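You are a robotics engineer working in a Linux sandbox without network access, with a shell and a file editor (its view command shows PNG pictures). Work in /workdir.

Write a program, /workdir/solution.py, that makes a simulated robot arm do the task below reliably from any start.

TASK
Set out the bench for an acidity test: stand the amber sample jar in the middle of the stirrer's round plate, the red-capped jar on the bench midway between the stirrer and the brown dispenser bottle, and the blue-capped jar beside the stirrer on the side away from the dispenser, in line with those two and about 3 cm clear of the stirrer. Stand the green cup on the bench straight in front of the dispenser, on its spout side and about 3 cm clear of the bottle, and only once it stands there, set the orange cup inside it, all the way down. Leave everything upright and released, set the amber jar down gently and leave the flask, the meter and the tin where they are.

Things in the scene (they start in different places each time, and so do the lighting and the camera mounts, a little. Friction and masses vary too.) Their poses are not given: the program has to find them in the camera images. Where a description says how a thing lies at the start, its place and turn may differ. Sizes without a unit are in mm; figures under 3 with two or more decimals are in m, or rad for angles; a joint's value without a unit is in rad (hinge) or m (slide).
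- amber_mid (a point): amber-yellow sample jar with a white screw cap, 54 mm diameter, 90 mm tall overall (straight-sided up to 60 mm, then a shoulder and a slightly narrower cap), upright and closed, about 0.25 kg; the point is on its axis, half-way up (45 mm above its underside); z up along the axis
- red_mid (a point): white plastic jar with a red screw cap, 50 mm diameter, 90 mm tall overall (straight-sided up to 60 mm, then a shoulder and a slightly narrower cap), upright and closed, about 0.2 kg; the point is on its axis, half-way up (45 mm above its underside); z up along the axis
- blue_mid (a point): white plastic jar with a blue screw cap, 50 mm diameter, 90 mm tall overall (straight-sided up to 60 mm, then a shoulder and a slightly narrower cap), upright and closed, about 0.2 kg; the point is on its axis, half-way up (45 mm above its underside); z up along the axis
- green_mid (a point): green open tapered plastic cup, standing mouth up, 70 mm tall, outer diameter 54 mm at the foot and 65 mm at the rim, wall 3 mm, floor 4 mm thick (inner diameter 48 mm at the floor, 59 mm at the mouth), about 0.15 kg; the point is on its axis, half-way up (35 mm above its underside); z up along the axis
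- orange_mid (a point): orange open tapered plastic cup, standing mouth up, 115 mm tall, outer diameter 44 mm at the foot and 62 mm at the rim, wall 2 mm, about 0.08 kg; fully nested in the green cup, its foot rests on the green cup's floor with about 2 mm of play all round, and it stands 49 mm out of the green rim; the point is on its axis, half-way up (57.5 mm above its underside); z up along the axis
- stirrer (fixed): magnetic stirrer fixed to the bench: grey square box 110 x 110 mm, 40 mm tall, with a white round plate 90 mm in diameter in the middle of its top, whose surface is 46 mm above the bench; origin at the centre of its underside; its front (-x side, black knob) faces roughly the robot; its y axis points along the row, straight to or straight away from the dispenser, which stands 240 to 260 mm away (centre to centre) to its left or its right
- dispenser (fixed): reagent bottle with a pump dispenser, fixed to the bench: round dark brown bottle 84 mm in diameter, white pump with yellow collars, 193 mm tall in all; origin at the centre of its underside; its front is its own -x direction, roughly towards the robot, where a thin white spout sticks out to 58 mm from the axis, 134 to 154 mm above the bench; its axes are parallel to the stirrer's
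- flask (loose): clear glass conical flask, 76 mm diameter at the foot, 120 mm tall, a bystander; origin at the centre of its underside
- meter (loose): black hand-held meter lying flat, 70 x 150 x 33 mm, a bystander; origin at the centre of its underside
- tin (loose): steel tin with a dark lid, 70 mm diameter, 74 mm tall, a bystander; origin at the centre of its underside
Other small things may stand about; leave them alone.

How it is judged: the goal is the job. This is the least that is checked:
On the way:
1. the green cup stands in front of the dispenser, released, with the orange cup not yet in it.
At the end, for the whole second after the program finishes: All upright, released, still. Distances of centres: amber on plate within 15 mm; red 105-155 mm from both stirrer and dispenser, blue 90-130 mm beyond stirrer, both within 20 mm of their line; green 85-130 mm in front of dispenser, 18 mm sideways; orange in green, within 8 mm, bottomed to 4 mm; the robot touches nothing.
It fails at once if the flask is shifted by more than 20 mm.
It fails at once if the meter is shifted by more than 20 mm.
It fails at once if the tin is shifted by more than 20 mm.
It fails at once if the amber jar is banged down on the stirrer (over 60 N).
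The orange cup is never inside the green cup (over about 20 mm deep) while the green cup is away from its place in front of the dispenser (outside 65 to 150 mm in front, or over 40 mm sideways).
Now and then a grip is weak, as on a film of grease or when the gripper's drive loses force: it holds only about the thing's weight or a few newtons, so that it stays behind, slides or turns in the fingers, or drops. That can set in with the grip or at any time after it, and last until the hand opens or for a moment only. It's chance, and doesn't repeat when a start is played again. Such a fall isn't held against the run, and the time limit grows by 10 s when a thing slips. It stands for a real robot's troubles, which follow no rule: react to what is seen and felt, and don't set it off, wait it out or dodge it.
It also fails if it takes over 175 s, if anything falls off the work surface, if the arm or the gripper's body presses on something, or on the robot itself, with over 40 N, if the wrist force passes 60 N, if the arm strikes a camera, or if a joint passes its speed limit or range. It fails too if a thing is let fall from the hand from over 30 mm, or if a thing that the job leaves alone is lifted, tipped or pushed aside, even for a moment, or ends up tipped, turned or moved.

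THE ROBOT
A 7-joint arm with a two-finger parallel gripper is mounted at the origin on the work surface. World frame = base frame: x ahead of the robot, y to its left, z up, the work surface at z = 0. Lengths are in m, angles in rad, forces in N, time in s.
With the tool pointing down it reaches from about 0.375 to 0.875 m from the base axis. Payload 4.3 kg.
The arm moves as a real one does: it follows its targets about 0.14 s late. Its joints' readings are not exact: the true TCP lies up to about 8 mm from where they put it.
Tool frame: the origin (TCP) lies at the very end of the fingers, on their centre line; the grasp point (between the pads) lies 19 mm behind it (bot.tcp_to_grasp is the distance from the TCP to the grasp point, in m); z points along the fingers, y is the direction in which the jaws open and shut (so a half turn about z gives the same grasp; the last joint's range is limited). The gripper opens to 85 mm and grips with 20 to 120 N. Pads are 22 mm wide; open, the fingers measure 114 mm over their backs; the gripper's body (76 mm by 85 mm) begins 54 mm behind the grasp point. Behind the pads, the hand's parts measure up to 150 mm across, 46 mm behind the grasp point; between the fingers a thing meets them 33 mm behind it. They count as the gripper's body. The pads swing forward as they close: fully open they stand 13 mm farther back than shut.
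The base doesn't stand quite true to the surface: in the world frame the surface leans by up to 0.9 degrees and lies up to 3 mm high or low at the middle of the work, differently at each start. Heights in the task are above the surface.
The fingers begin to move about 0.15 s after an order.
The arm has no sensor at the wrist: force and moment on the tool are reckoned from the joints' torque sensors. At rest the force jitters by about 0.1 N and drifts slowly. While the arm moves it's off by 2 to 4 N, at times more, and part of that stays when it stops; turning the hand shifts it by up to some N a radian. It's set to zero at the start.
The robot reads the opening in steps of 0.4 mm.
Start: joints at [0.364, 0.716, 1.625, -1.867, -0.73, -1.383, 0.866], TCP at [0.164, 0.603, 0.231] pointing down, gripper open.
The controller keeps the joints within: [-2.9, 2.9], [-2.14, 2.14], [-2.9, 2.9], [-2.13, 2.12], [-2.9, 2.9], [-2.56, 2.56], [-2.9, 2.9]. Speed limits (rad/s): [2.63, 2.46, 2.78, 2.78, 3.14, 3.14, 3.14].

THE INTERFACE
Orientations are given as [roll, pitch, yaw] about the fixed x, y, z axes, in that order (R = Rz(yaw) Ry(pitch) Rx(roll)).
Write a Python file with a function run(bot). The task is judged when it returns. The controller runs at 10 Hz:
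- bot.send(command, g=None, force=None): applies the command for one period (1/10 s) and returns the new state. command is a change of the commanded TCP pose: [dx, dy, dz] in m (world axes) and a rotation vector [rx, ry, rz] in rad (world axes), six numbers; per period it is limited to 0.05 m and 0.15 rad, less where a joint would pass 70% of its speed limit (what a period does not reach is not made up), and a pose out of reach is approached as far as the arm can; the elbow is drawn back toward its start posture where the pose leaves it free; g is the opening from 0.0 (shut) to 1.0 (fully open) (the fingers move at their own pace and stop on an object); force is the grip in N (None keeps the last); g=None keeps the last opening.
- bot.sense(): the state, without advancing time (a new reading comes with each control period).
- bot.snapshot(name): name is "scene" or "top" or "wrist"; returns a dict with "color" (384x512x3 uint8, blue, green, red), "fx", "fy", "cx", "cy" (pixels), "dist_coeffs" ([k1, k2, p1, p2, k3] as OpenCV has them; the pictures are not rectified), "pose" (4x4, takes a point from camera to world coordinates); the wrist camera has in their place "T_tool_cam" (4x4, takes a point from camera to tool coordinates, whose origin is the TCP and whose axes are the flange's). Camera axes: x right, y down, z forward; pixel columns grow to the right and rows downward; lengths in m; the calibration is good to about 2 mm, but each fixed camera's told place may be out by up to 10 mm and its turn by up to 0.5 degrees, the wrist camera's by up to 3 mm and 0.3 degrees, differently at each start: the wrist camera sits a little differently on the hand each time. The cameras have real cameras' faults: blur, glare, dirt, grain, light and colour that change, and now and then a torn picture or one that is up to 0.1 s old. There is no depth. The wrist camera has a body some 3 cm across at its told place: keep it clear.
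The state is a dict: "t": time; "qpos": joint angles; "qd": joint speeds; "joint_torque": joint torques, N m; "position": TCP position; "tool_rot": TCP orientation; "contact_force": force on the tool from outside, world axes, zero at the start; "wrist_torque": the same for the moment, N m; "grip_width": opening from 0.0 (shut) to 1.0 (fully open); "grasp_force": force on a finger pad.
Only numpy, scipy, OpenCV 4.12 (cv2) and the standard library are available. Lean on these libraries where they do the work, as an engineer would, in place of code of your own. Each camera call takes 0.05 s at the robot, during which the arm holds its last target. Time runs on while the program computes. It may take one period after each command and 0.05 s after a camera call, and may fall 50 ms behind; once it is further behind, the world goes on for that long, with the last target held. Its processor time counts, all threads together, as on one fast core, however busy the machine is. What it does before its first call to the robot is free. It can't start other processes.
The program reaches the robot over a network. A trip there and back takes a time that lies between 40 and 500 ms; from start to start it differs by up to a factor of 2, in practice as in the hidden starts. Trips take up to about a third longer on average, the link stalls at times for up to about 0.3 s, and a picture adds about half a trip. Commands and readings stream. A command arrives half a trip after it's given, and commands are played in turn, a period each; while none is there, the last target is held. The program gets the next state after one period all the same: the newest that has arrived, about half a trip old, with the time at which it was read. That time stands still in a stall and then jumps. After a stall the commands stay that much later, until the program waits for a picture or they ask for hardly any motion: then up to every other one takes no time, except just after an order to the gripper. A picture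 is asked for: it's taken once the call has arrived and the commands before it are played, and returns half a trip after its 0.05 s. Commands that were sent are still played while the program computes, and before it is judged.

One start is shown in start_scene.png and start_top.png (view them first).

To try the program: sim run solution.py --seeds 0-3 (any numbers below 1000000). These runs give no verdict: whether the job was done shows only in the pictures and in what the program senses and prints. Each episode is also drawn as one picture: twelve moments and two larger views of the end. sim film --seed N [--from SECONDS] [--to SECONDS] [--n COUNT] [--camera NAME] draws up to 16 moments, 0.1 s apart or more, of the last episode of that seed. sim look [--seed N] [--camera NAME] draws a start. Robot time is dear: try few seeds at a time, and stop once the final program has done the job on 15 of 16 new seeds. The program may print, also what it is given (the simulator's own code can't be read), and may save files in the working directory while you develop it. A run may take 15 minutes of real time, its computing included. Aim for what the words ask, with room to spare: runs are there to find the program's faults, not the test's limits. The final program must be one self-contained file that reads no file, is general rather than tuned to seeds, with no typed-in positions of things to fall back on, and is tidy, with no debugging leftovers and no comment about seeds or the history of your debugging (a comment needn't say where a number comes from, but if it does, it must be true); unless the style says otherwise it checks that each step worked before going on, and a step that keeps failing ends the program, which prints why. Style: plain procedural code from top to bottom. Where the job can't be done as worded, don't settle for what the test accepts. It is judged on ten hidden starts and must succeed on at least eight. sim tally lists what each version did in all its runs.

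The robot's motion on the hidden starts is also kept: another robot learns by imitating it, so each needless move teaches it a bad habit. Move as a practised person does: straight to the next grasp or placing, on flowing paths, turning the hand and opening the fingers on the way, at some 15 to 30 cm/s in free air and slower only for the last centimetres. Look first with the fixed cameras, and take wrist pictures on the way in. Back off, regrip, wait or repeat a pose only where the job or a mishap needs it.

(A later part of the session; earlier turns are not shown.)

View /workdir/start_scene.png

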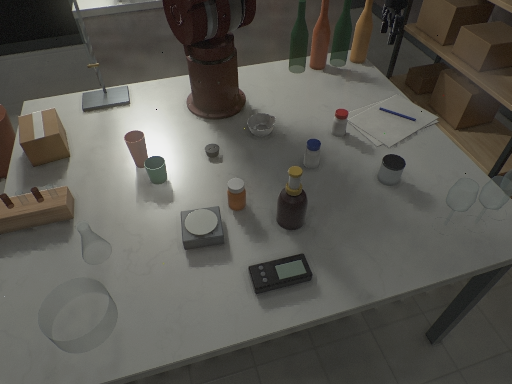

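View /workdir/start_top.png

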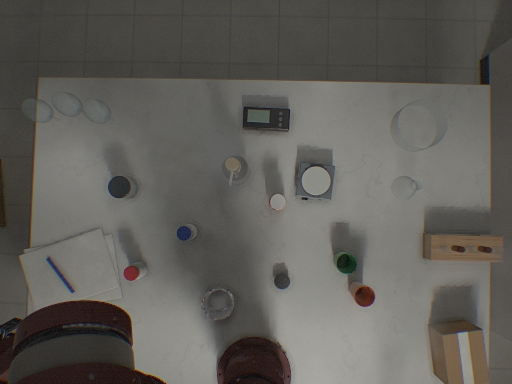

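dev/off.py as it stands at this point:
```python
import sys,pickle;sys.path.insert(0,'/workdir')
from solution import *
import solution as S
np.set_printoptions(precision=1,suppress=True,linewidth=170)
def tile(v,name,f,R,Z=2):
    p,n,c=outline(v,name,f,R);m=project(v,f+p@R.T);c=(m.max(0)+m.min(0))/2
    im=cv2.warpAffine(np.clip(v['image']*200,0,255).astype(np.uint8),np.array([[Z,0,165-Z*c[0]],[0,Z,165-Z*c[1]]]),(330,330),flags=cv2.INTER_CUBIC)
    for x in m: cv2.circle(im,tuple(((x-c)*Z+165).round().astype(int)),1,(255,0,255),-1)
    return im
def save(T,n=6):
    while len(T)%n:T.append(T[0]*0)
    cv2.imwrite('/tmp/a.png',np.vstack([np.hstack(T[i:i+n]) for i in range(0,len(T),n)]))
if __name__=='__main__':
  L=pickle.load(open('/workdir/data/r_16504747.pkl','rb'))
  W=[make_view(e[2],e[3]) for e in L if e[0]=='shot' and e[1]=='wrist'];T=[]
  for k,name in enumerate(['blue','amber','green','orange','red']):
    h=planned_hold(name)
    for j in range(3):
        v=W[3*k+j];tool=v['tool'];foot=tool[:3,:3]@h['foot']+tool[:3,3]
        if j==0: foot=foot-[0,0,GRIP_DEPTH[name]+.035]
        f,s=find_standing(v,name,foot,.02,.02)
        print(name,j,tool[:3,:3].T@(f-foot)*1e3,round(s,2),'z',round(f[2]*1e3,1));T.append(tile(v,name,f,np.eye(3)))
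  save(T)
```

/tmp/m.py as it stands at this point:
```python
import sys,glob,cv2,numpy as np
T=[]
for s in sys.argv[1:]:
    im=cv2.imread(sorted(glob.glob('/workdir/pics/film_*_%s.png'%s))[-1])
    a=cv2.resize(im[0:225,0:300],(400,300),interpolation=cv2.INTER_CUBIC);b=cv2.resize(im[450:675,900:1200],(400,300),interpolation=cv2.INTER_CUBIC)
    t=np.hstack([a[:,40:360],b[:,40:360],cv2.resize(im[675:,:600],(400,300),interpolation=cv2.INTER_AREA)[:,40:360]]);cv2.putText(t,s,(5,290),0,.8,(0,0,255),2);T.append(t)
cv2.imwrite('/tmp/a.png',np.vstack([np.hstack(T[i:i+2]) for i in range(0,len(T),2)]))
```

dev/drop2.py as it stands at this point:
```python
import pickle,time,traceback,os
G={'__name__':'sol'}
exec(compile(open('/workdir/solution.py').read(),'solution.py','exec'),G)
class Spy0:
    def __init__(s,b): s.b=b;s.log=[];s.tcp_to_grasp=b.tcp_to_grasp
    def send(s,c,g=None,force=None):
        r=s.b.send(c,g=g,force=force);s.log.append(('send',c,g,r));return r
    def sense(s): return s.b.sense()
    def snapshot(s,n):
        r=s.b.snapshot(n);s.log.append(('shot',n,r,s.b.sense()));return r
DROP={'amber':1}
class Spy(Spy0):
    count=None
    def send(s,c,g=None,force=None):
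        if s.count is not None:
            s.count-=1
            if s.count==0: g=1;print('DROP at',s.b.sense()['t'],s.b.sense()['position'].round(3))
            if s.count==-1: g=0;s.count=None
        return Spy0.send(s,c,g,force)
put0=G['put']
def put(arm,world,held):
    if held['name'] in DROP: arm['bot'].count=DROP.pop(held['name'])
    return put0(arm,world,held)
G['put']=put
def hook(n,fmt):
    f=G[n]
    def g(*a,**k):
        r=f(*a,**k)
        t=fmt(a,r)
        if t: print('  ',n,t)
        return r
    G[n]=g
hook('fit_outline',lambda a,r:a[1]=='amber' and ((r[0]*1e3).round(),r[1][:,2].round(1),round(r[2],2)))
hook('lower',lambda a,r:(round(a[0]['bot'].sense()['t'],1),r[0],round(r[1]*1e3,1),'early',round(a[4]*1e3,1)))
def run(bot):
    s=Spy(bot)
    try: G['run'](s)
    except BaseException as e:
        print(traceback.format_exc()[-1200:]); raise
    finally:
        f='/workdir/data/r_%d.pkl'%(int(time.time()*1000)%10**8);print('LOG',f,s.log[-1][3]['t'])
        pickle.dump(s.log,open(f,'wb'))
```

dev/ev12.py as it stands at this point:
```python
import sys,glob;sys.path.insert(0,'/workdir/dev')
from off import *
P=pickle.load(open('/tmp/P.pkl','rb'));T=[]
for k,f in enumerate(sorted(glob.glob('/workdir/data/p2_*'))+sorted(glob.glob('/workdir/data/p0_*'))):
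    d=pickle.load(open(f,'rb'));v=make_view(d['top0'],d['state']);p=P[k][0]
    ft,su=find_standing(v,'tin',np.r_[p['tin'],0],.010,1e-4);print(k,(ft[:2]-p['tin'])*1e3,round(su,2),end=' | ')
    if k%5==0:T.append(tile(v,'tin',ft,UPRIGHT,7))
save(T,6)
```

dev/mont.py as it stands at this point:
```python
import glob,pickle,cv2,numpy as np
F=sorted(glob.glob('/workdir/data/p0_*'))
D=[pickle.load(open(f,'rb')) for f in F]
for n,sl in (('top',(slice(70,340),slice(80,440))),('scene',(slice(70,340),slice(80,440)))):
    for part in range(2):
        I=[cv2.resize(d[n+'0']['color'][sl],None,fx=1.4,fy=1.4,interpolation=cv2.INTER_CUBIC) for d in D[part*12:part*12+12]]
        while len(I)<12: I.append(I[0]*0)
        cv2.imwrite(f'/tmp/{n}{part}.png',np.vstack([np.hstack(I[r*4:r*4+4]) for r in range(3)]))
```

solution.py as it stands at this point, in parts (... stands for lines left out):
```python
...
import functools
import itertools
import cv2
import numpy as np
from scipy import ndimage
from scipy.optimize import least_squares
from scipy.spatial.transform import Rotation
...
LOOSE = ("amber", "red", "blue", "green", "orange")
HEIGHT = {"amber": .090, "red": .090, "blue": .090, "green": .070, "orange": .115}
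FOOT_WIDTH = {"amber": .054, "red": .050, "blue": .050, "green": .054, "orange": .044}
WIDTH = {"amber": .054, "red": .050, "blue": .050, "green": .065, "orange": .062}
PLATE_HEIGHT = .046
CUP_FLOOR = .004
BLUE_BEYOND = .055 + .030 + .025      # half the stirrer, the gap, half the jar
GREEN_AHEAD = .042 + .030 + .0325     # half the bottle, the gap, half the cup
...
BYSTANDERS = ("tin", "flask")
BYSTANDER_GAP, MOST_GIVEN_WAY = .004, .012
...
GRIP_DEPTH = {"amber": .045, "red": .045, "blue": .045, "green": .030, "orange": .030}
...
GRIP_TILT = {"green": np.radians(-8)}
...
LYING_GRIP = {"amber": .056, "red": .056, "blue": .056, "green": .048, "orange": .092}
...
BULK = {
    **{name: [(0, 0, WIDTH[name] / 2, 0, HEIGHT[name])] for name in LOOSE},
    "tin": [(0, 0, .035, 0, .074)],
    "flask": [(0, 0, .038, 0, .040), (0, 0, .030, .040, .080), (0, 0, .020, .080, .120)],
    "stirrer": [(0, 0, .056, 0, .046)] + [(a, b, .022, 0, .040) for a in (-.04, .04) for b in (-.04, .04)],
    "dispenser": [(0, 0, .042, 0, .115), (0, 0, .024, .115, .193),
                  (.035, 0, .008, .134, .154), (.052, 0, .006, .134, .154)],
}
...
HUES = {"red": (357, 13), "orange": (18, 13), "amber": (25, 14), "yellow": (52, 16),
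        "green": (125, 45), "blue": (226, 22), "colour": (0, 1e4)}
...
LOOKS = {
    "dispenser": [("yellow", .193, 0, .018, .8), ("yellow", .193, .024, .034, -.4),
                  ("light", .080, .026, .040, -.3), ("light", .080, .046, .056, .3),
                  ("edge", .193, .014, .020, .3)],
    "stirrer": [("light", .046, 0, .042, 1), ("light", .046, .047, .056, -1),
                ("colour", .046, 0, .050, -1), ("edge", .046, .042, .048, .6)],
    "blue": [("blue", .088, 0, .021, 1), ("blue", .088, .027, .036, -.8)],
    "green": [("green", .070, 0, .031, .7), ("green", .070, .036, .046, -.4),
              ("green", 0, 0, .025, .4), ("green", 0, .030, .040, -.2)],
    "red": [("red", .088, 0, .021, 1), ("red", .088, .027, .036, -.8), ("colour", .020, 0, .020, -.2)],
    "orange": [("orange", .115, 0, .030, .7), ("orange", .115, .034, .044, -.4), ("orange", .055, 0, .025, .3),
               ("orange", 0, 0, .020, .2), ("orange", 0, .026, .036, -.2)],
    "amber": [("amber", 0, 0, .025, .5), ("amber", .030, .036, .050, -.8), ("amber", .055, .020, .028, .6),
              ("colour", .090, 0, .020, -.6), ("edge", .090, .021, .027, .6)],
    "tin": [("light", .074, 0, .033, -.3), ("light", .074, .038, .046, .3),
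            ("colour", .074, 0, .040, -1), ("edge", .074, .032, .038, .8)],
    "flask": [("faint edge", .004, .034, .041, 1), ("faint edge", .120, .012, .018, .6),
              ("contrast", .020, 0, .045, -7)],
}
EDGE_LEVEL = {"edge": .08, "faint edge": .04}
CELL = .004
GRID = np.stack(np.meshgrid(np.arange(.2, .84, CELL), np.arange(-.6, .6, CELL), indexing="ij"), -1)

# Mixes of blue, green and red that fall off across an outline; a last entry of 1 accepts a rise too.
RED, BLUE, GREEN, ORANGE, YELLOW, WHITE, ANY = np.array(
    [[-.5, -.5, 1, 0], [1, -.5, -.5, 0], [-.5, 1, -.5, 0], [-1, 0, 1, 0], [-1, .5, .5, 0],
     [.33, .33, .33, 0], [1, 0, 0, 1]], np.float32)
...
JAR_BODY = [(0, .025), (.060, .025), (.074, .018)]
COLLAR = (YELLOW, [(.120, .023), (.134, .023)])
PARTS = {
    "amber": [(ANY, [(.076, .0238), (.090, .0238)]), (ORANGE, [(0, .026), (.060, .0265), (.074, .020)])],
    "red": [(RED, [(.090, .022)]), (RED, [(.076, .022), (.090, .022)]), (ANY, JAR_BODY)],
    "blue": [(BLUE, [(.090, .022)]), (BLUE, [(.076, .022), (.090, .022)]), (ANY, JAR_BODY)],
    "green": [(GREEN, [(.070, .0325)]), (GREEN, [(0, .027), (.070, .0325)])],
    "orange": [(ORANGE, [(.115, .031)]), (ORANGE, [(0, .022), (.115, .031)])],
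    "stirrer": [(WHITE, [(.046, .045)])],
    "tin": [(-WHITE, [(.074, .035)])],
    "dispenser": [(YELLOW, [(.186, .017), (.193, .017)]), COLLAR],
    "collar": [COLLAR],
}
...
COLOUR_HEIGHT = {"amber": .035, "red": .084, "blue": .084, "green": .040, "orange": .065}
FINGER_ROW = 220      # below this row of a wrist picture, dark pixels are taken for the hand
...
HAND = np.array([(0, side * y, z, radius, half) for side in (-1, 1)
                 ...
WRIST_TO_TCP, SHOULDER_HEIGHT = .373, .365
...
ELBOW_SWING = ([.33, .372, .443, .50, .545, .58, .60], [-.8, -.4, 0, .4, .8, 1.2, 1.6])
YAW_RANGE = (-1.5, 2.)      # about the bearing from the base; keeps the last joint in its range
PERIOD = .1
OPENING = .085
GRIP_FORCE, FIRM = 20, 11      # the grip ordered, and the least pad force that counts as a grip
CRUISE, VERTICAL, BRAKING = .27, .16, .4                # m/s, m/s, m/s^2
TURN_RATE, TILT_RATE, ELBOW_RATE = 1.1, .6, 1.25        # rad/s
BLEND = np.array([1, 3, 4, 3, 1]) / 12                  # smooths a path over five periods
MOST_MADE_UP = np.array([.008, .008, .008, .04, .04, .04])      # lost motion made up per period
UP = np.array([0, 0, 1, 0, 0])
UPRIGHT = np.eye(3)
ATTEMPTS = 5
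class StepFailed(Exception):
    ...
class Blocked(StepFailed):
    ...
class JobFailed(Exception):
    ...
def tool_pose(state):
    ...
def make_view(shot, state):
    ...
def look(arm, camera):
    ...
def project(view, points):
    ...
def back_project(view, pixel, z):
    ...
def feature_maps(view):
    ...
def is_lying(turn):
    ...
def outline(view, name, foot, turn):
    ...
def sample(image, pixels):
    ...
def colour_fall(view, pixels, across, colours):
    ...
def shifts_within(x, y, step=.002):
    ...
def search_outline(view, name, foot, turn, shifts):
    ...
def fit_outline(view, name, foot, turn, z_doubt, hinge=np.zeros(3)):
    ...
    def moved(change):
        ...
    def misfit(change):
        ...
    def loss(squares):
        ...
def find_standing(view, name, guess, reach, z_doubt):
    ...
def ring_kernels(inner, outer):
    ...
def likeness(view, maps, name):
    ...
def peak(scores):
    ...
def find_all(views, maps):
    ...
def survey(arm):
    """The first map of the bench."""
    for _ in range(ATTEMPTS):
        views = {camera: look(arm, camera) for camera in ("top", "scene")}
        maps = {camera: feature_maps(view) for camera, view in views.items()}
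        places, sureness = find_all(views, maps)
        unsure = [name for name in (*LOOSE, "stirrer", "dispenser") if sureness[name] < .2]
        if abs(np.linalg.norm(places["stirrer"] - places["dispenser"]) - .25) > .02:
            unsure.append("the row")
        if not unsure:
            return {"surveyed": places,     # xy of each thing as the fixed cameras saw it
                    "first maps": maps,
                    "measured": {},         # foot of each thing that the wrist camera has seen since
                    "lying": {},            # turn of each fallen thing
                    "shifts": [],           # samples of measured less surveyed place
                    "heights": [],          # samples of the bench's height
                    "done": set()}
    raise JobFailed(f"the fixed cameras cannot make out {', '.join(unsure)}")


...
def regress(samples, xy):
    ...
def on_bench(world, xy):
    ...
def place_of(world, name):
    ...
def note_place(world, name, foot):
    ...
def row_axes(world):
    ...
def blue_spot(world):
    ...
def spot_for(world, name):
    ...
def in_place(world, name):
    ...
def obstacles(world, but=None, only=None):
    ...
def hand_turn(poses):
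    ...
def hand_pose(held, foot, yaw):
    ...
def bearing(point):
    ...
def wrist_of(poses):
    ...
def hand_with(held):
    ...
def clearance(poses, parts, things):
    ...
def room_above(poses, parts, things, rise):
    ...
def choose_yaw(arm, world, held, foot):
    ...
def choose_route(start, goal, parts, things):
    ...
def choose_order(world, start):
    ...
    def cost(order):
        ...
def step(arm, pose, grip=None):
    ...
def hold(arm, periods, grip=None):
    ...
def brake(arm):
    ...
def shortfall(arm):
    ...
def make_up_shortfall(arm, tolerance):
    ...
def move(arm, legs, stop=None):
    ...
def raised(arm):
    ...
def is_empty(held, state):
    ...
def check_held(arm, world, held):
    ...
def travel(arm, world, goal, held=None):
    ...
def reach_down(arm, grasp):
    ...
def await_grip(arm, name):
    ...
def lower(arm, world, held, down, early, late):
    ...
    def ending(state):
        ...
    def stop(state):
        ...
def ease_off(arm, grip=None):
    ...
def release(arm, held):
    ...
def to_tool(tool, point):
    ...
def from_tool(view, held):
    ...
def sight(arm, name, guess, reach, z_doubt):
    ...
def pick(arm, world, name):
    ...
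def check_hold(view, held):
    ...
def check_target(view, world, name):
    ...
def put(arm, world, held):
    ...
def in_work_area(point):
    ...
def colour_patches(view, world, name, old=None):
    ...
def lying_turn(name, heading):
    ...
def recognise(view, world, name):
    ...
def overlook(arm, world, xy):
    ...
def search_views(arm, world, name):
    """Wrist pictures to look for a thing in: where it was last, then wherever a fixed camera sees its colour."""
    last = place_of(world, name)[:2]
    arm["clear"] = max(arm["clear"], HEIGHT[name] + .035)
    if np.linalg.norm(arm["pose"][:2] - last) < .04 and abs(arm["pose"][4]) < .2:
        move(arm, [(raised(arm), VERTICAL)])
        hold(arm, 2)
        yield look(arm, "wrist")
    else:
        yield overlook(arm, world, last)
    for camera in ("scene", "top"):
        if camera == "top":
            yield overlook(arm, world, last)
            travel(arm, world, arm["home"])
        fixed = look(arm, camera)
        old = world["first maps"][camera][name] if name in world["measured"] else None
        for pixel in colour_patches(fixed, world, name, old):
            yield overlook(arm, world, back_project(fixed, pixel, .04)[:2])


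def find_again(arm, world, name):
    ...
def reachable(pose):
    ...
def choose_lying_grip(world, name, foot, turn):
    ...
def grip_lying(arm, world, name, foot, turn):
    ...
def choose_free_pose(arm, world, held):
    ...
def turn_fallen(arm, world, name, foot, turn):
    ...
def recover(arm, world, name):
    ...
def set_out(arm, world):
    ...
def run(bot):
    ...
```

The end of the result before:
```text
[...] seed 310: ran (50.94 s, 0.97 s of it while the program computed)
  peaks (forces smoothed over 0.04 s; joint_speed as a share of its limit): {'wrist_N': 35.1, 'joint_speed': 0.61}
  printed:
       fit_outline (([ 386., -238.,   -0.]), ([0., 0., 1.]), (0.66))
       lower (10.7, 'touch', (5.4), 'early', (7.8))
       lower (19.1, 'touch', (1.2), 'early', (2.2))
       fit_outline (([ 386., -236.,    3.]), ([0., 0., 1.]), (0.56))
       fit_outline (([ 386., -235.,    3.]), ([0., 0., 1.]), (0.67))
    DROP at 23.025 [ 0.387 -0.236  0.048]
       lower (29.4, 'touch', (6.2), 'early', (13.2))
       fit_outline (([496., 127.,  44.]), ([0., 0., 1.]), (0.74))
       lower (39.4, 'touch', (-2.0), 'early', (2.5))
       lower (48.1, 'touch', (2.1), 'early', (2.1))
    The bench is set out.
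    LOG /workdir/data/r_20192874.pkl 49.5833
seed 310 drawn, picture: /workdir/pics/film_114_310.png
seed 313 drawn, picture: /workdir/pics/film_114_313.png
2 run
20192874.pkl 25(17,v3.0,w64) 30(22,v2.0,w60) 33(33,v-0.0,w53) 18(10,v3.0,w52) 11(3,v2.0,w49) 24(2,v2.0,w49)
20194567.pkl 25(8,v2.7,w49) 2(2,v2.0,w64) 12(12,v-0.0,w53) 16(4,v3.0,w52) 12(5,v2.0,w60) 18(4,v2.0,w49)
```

```bash
cd /workdir && sed -i 's/s.count==-1: g=0/s.count==-6: g=0/' dev/drop2.py && sim run dev/drop2.py --seeds 313 2>&1 | sed 's/np.float64//g;s/array//g' | cut -c1-150
```

```text
seed 313: ran (55.23 s, 0.97 s of it while the program computed)
  peaks (forces smoothed over 0.04 s; joint_speed as a share of its limit): {'wrist_N': 27.41, 'joint_speed': 0.6}
  printed:
       fit_outline (([ 475., -341.,   -0.]), ([0., 0., 1.]), (0.66))
       lower (9.4, 'touch', (2.8), 'early', (4.5))
       lower (19.1, 'touch', (2.0), 'early', (2.6))
       fit_outline (([ 478., -357.,   -2.]), ([0., 0., 1.]), (0.55))
       fit_outline (([ 479., -357.,    1.]), ([0., 0., 1.]), (0.69))
    DROP at 23.5083 [ 0.479 -0.357  0.044]
    amber: it slipped out of the hand
       fit_outline (([ 480., -355.,   -1.]), ([0., 0., 1.]), (0.8))
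       fit_outline (([ 470., -322.,   27.]), ([ 0.9, -0.5,  0. ]), (0.14))
       fit_outline (([ 485., -300.,   27.]), ([ 0.7, -0.7,  0. ]), (0.23))
       fit_outline (([ 442., -382.,   27.]), ([0.8, 0.5, 0. ]), (0.23))
       fit_outline (([ 479., -356.,   -1.]), ([0., 0., 1.]), (0.68))
       fit_outline (([ 479., -355.,    1.]), ([0., 0., 1.]), (0.69))
       lower (34.4, 'touch', (2.4), 'early', (2.2))
       fit_outline (([615., 152.,  46.]), ([0., 0., 1.]), (0.69))
       lower (44.3, 'touch', (0.4), 'early', (2.0))
       lower (52.3, 'touch', (1.4), 'early', (2.3))
    The bench is set out.
    LOG /workdir/data/r_20293961.pkl 53.7917
seed 313 drawn, picture: /workdir/pics/film_115_313.png
1 run
```

```bash
cd /workdir && cat > dev/probe2.py <<'E'
import pickle,numpy as np
G={'__name__':'sol'}
exec(compile(open('/workdir/solution.py').read(),'solution.py','exec'),G)
def run(bot):
    s=bot.sense();pose=np.r_[s["position"],s["tool_rot"][2],0]
    arm={"bot":bot,"pose":pose,"home":pose,"speed":np.zeros(5),"owed":np.zeros(6),"clear":0}
    w=G['survey'](arm);xy=np.array([.479,-.356]);yaw=-.64;V=[]
    for z,off in((.17,.15),(.17,.12),(.17,.07),(.17,.03),(.15,.07),(.15,.04),(.15,0)):
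        G['travel'](arm,w,np.r_[xy-off*np.array([np.cos(yaw),np.sin(yaw)]),z,yaw,0]);V.append((z,off,G['look'](arm,'wrist')))
    del w['first maps'];pickle.dump((w,V),open('/workdir/data/amber_views.pkl','wb'))
E
sim run dev/probe2.py --seeds 313 | head -3; cat > dev/ev13.py <<'E'
import sys;sys.path.insert(0,'/workdir/dev')
from off import *
w,V=pickle.load(open('/workdir/data/amber_views.pkl','rb'));T=[]
w['measured']['amber']=np.array([.479,-.356,0])
for z,off,v in V:
    f,su=find_standing(v,'amber',w['measured']['amber'],.018,.0005);r=recognise(v,w,'amber')
    print(z,off,f*1e3,round(su,2),len(colour_patches(v,w,'amber')),r and (r[0]*1e3,r[1][:,2]))
    T.append(tile(v,'amber',f,UPRIGHT,3));T.append(cv2.resize(np.clip(v['image']*190,0,255).astype(np.uint8)[:,64:448],(330,330)))
save(T,6)
E
python3 dev/ev13.py
```

View /tmp/a.png

```text
seed 313: ran (14.02 s, 0.68 s of it while the program computed)
  peaks (forces smoothed over 0.04 s; joint_speed as a share of its limit): {'wrist_N': 1.53, 'joint_speed': 0.46}
seed 313 drawn, picture: /workdir/pics/film_116_313.png
0.17 0.15 [ 480.7 -358.1   -0.1] 0.52 2 (array([ 480.8, -358. ,   -0.1]), array([0., 0., 1.]))
0.17 0.12 [ 480.7 -358.4    1. ] 0.71 2 (array([ 480.7, -358.4,    1. ]), array([0., 0., 1.]))
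0.17 0.07 [ 476.2 -356.1   -1. ] 0.78 0 (array([ 476.2, -356.1,   -1. ]), array([0., 0., 1.]))
0.17 0.03 [ 477.  -356.6   -0.2] 0.54 3 (array([ 477. , -356.6,   -0.2]), array([0., 0., 1.]))
0.15 0.07 [ 479.3 -357.7   -0.8] 0.8 0 (array([ 479.3, -357.7,   -0.8]), array([0., 0., 1.]))
0.15 0.04 [ 479.3 -358.8   -0.1] 0.52 3 (array([ 479.3, -358.5,   -0.2]), array([0., 0., 1.]))
0.15 0 [ 474.3 -355.3    0.3] 0.4 3 (array([ 478. , -356.9,   -0.1]), array([0., 0., 1.]))
```

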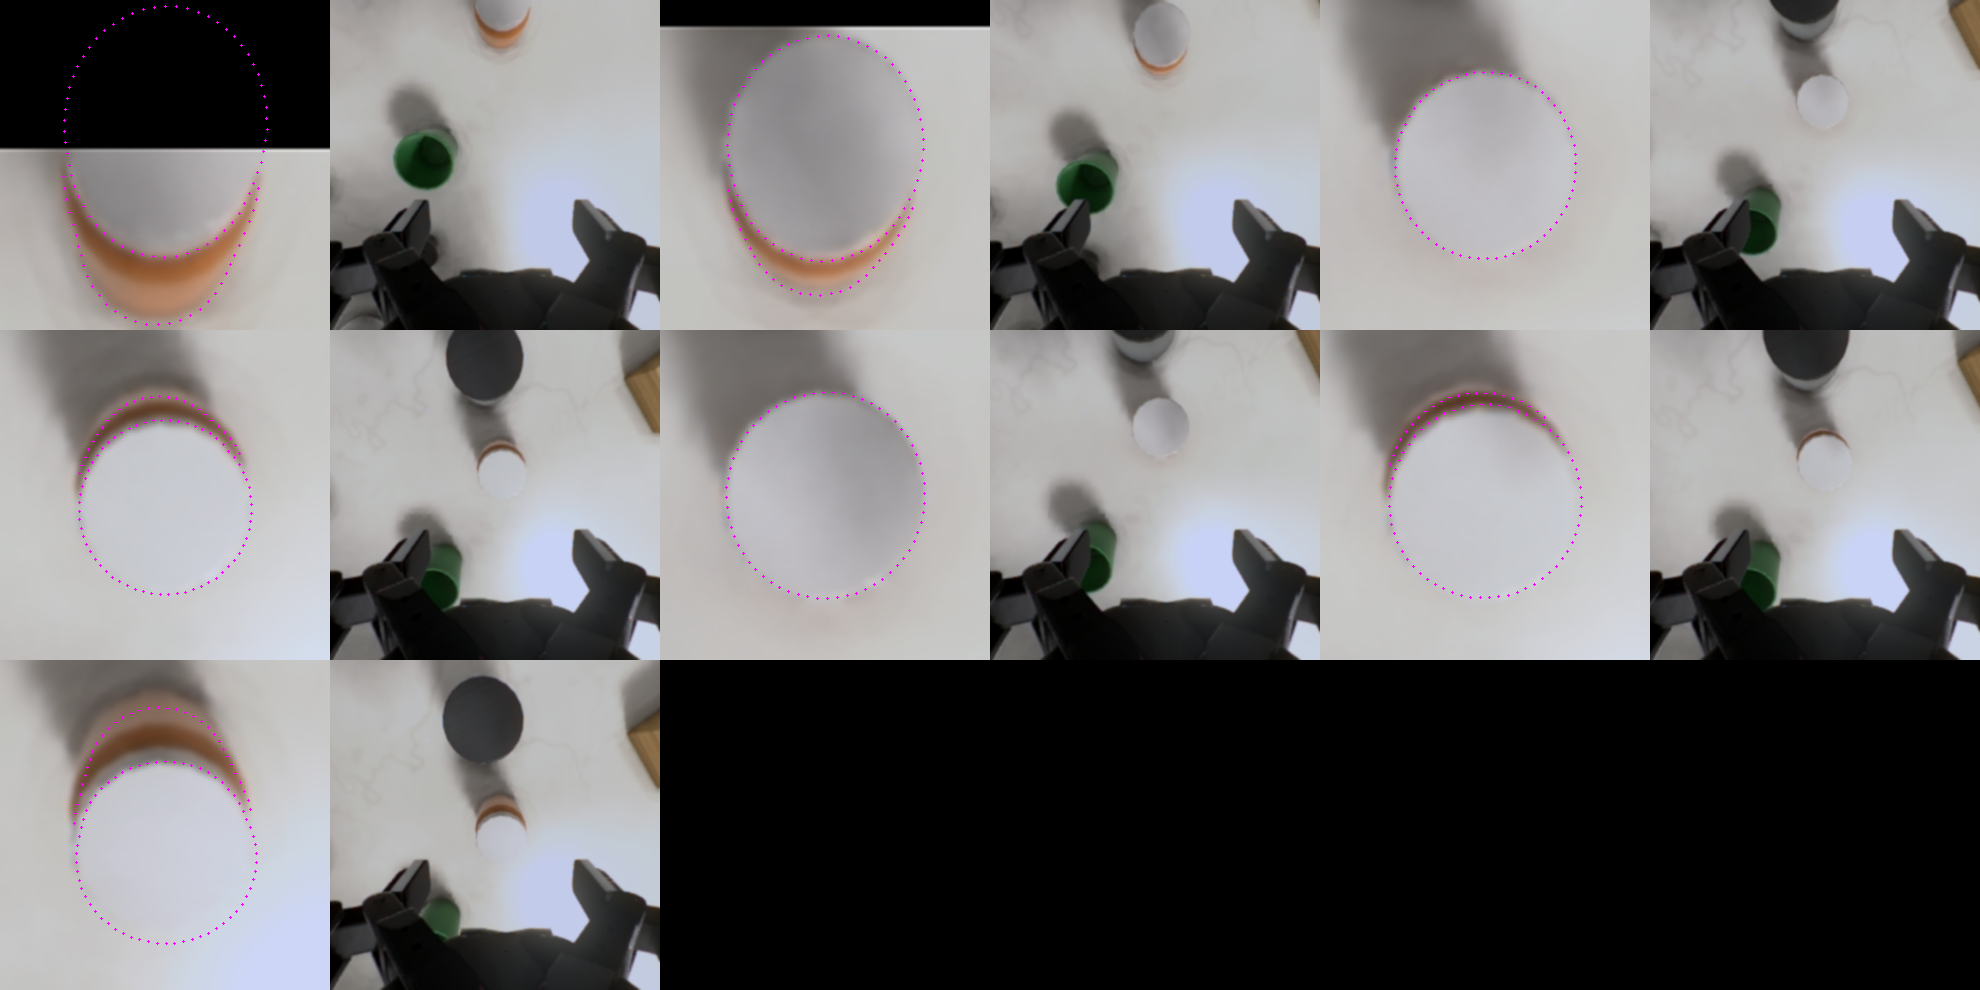

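```bash
cd /workdir && awk 'length>120{print FNR": "length}' solution.py; diff dev/solution_16of16.py solution.py | grep '^>' ; md5sum solution.py; sim run solution.py --seeds 400-407 2>&1 | cut -c1-170 | grep -v "drawn\|printed:"; python3 /tmp/m.py 400 401 402 403 404 405 406 407
```

View /tmp/a.png

```text
>     lifts, times = [first["contact_force"][2]] * 4, [first["t"]]
>         if lifts[-1] - np.median(lifts[-6:-1]) > (1.5 if creeping else 6):
>         while state["t"] - times[-1] < PERIOD / 3 and arm["pose"][2] < down[2] + early:
>             state = hold(arm, 1)      # the link has stalled: don't creep on without feeling
>         times.append(state["t"])
>     # The arm is stiff and a touch is felt late, so the creeping speed sets how hard the thing is pressed.
>     speeds = [.08, .12, .04, np.clip(.6 * early, .002, .003)]
> def sight(arm, name, guess, reach, z_doubt):
>         if support > .35:
>     foot = sight(arm, name, guess, .032, regress(world["heights"], guess[:2])[1] / 3)
>     foot = sight(arm, name, np.r_[felt[:2], spot[2]], .010, .003)
> def in_work_area(point):
>     """Whether a point is within reach and on the open part of the bench ahead of the robot."""
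>     return .3 < np.linalg.norm(point[:2]) < .88 and point[0] > GRID[0, 0, 0] and abs(point[1]) < .52
> 
> 
>         if 2e-4 < area < 150e-4 and in_work_area(point):
>     last = place_of(world, name)
>     expected = project(view, last + [0, 0, COLOUR_HEIGHT[name]])
>                 stayed = not is_lying(turn) and np.linalg.norm((foot - last)[:2]) < .02
>                 if support > (.35 if stayed else .55) and score > best[0]:
5163a5c12bc357fe8abed7819efaa807  solution.py
seed 400: ran (53.67 s, 1.31 s of it while the program computed)
  peaks (forces smoothed over 0.04 s; joint_speed as a share of its limit): {'wrist_N': 28.93, 'joint_speed': 0.68}
    The bench is set out.
seed 401: ran (53.92 s, 0.91 s of it while the program computed)
  peaks (forces smoothed over 0.04 s; joint_speed as a share of its limit): {'wrist_N': 30.89, 'joint_speed': 0.55}
    The bench is set out.
seed 402: ran (52.31 s, 1.09 s of it while the program computed)
  peaks (forces smoothed over 0.04 s; joint_speed as a share of its limit): {'wrist_N': 30.91, 'joint_speed': 0.54}
    The bench is set out.
seed 403: ran (57.0 s, 0.88 s of it while the program computed)
  peaks (forces smoothed over 0.04 s; joint_speed as a share of its limit): {'wrist_N': 30.06, 'joint_speed': 0.56}
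    The bench is set out.
seed 404: ran (53.99 s, 0.57 s of it while the program computed)
  peaks (forces smoothed over 0.04 s; joint_speed as a share of its limit): {'wrist_N': 28.2, 'joint_speed': 0.53}
    The bench is set out.
seed 405: ran (52.2 s, 0.67 s of it while the program computed)
  peaks (forces smoothed over 0.04 s; joint_speed as a share of its limit): {'wrist_N': 32.18, 'joint_speed': 0.53}
    The bench is set out.
seed 406: ran (53.85 s, 0.47 s of it while the program computed)
  peaks (forces smoothed over 0.04 s; joint_speed as a share of its limit): {'wrist_N': 31.49, 'joint_speed': 0.67}
    The bench is set out.
seed 407: ran (2.33 s, 0.64 s of it while the program computed)
  peaks (forces smoothed over 0.04 s; joint_speed as a share of its limit): {'wrist_N': 0.05, 'joint_speed': 0.0}
    Stopped: the tin or the flask stands on the blue jar's spot and may not be moved.
8 run
Traceback (most recent call last):
  File "/tmp/m.py", line 4, in <module>
    im=cv2.imread(sorted(glob.glob('/workdir/pics/film_*_%s.png'%s))[-1])
                  ~~~~~~~~~~~~~~~~~~~~~~~~~~~~~~~~~~~~~~~~~~~~~~~~~~^^^^
IndexError: list index out of range
```

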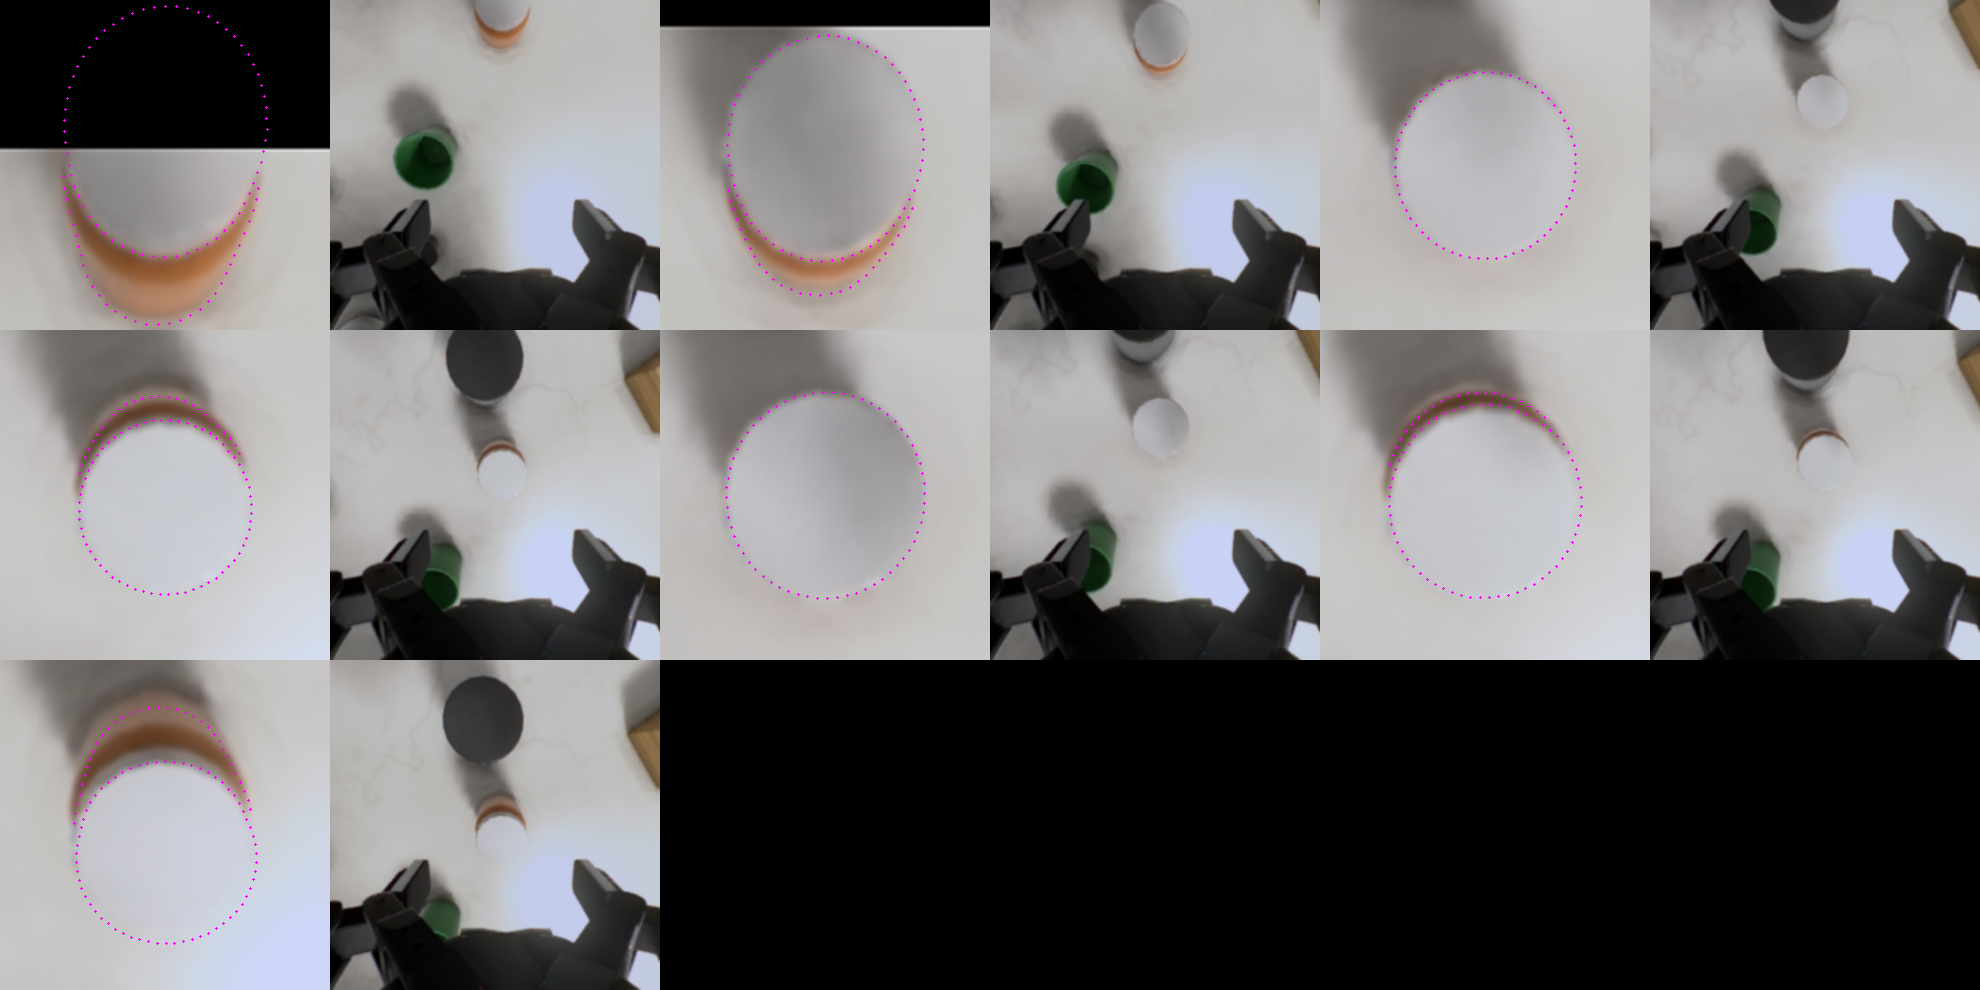

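```bash
cd /workdir && sed 's/p2_/p3_/' dev/probe0.py > dev/probe3.py && sim run dev/probe3.py --seeds 407 | head -1; cat > dev/ev14.py <<'E'
import sys,glob;sys.path.insert(0,'/workdir/dev')
from off import *
d=pickle.load(open(sorted(glob.glob('/workdir/data/p3_*'))[-1],'rb'));V={c:make_view(d[c+'0'],d['state']) for c in('top','scene')};p,su=find_all(V,{c:feature_maps(v) for c,v in V.items()})
w={"surveyed":p,"measured":{},"shifts":[],"heights":[],"done":set(),"lying":{}}
for n in p: print(n,p[n]*1e3,round(su[n],2))
xy,sh=blue_spot(w);print(xy*1e3,sh*1e3)
I=[]
for c,v in V.items():
    im=cv2.resize(np.clip(v['image']*190,0,255).astype(np.uint8),None,fx=1.9,fy=1.9,interpolation=cv2.INTER_CUBIC);a=np.linspace(0,6.3,20)
    for x,r,col in((xy,.025,(255,0,0)),(p['flask'],.038,(255,0,255)),(p['flask 2'],.038,(0,255,255))):
        for u in project(v,np.c_[x[0]+r*np.cos(a),x[1]+r*np.sin(a),0*a])*1.9: cv2.circle(im,tuple(u.round().astype(int)),1,col,-1)
    I.append(im)
save(I,2)
E
python3 dev/ev14.py
```

View /tmp/a.png

```text
seed 407: ran (1.68 s)
dispenser [ 661.3 -216.8] 2.1
stirrer [665.2  37.5] 1.9
blue [443.5 230.9] 1.82
green [542.9 190.2] 1.45
red [512.4 -21. ] 1.25
orange [ 379.6 -237.9] 1.87
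amber [ 492.2 -370.2] 1.71
tin [618.9 441.2] 1.56
flask [632. 184.] 1.08
flask 2 [712. 456.] 0.97
[666.9 147.5] [ 11.4 -12. ]
```

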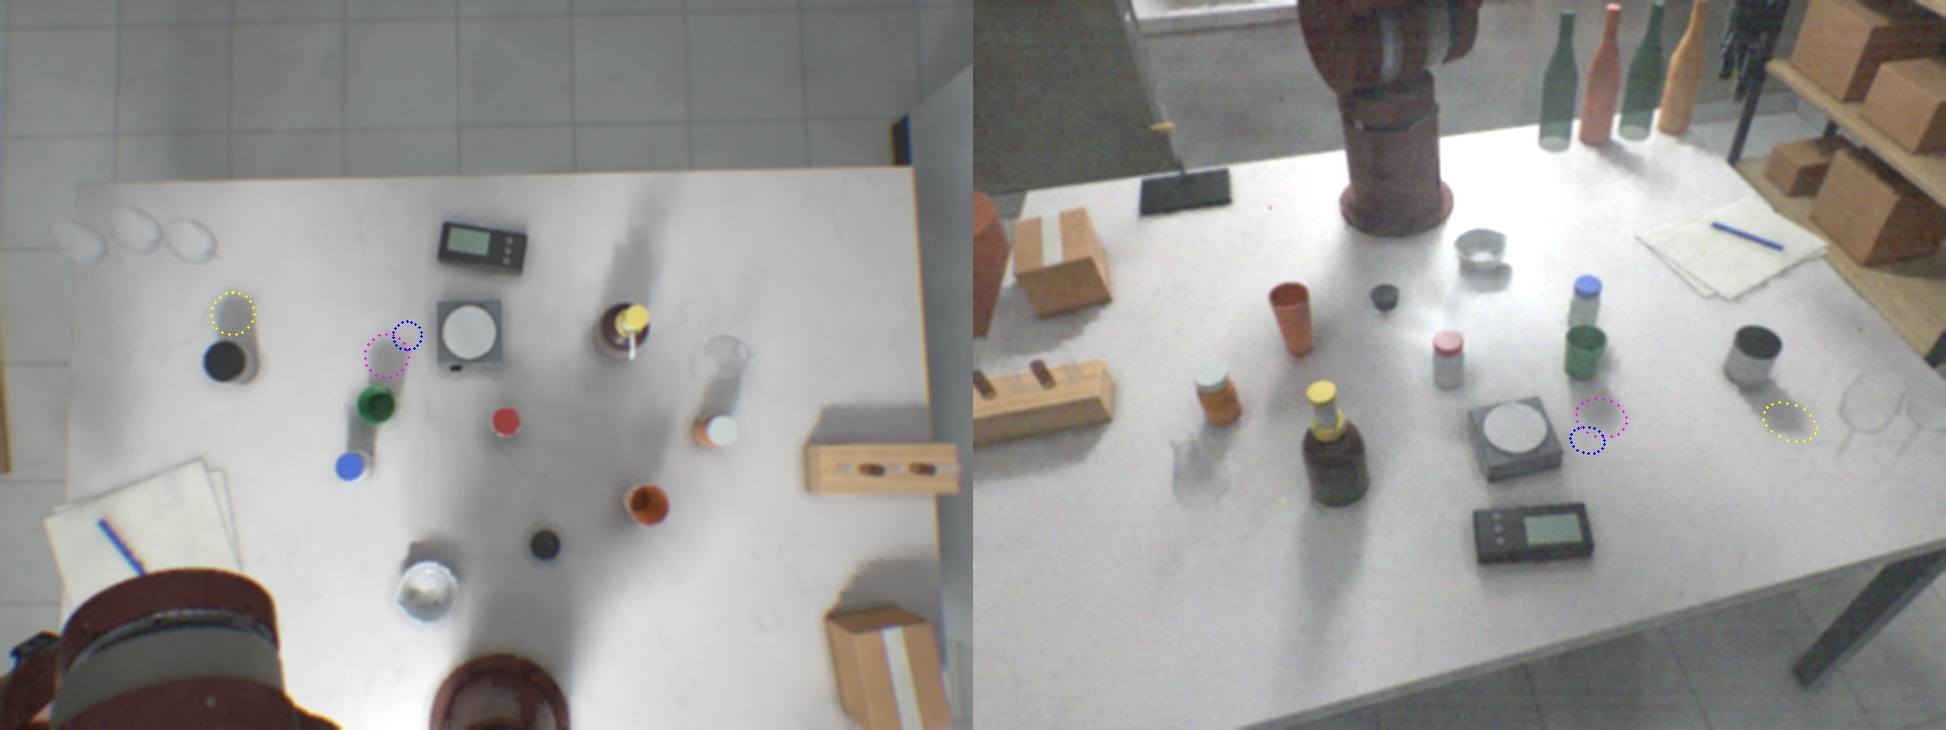

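```bash
cd /workdir && cat > dev/fl2.py <<'E'
import sys,glob;sys.path.insert(0,'/workdir/dev')
from off import *
F=[("faint edge",.004,.034,.041),("faint edge",.120,.012,.018),("contrast",.020,0,.045),
   ("faint edge",.020,.033,.040),("faint edge",.040,.027,.034),("faint edge",.060,.021,.028),("faint edge",.080,.015,.022),("faint edge",.100,.011,.018),
   ("faint edge",.004,.044,.052),("faint edge",.004,.022,.030),("faint edge",.120,.022,.030),
   ("colour",.020,0,.045),("colour",.10,0,.03),("contrast",.10,0,.025),("contrast",.020,.045,.06),("contrast",.020,0,.025)]
PAIRS=[((0,0,.028),(0,.046,.056)),((.004,.030,.038),(.004,.040,.048)),((.10,0,.016),(.10,.022,.030)),((.05,0,.026),(.05,.032,.040)),((0,0,.028),(.004,.030,.038))]
looks=[[(*f,1)] for f in F]+[[("light",*a,1),("light",*b,-1)] for a,b in PAIRS]
D=[];T=[]
for k,f in enumerate(sorted(glob.glob('/workdir/data/p2_*'))+sorted(glob.glob('/workdir/data/p0_*'))+sorted(glob.glob('/workdir/data/p3_*'))):
    d=pickle.load(open(f,'rb'));V={c:make_view(d[c+'0'],d['state']) for c in('top','scene')};M={c:feature_maps(v) for c,v in V.items()}
    p,su=find_all(V,M)
    ab,asl=({n:likeness(V[c],M[c],n) for n in LOOKS} for c in('top','scene'));ag=0
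    for n in ("red","blue","green","orange","stirrer","dispenser"):
        i,j=peak(ab[n]+ndimage.maximum_filter(asl[n],17));ag=ag+np.pad(asl[n],9)[i:i+19,j:j+19]
    sh=9-np.array(peak(ag));free=np.linalg.norm(GRID,axis=2)>.36
    for n in p:
        if 'flask' not in n: free&=np.linalg.norm(GRID-p[n],axis=2)>.065
    sc=ab['flask']+np.roll(ndimage.maximum_filter(asl['flask'],3),sh,(0,1))
    reg=free&(abs(GRID[...,0]-.59)<.085)&(abs(-np.sign(p['tin'][1])*GRID[...,1]-.43)<.075)
    c=peak(np.where(reg,sc,-9));X=[]
    for l in looks:
        LOOKS['x']=l;X.append([likeness(V['top'],M['top'],'x'),np.roll(likeness(V['scene'],M['scene'],'x'),sh,(0,1))])
    del LOOKS['x']
    D.append((np.array(X,np.float32),free,c))
    v=V['top'];u=project(v,np.r_[GRID[c],.03]);im=cv2.warpAffine(np.clip((v['image']-.55)*420,0,255).astype(np.uint8),np.array([[2.5,0,75-2.5*u[0]],[0,2.5,75-2.5*u[1]]]),(150,150));cv2.putText(im,str(k),(2,14),0,.5,(0,0,255));T.append(im)
pickle.dump((looks,D),open('/tmp/fl.pkl','wb'));save(T,11)
E
python3 dev/fl2.py
```

View /tmp/a.png

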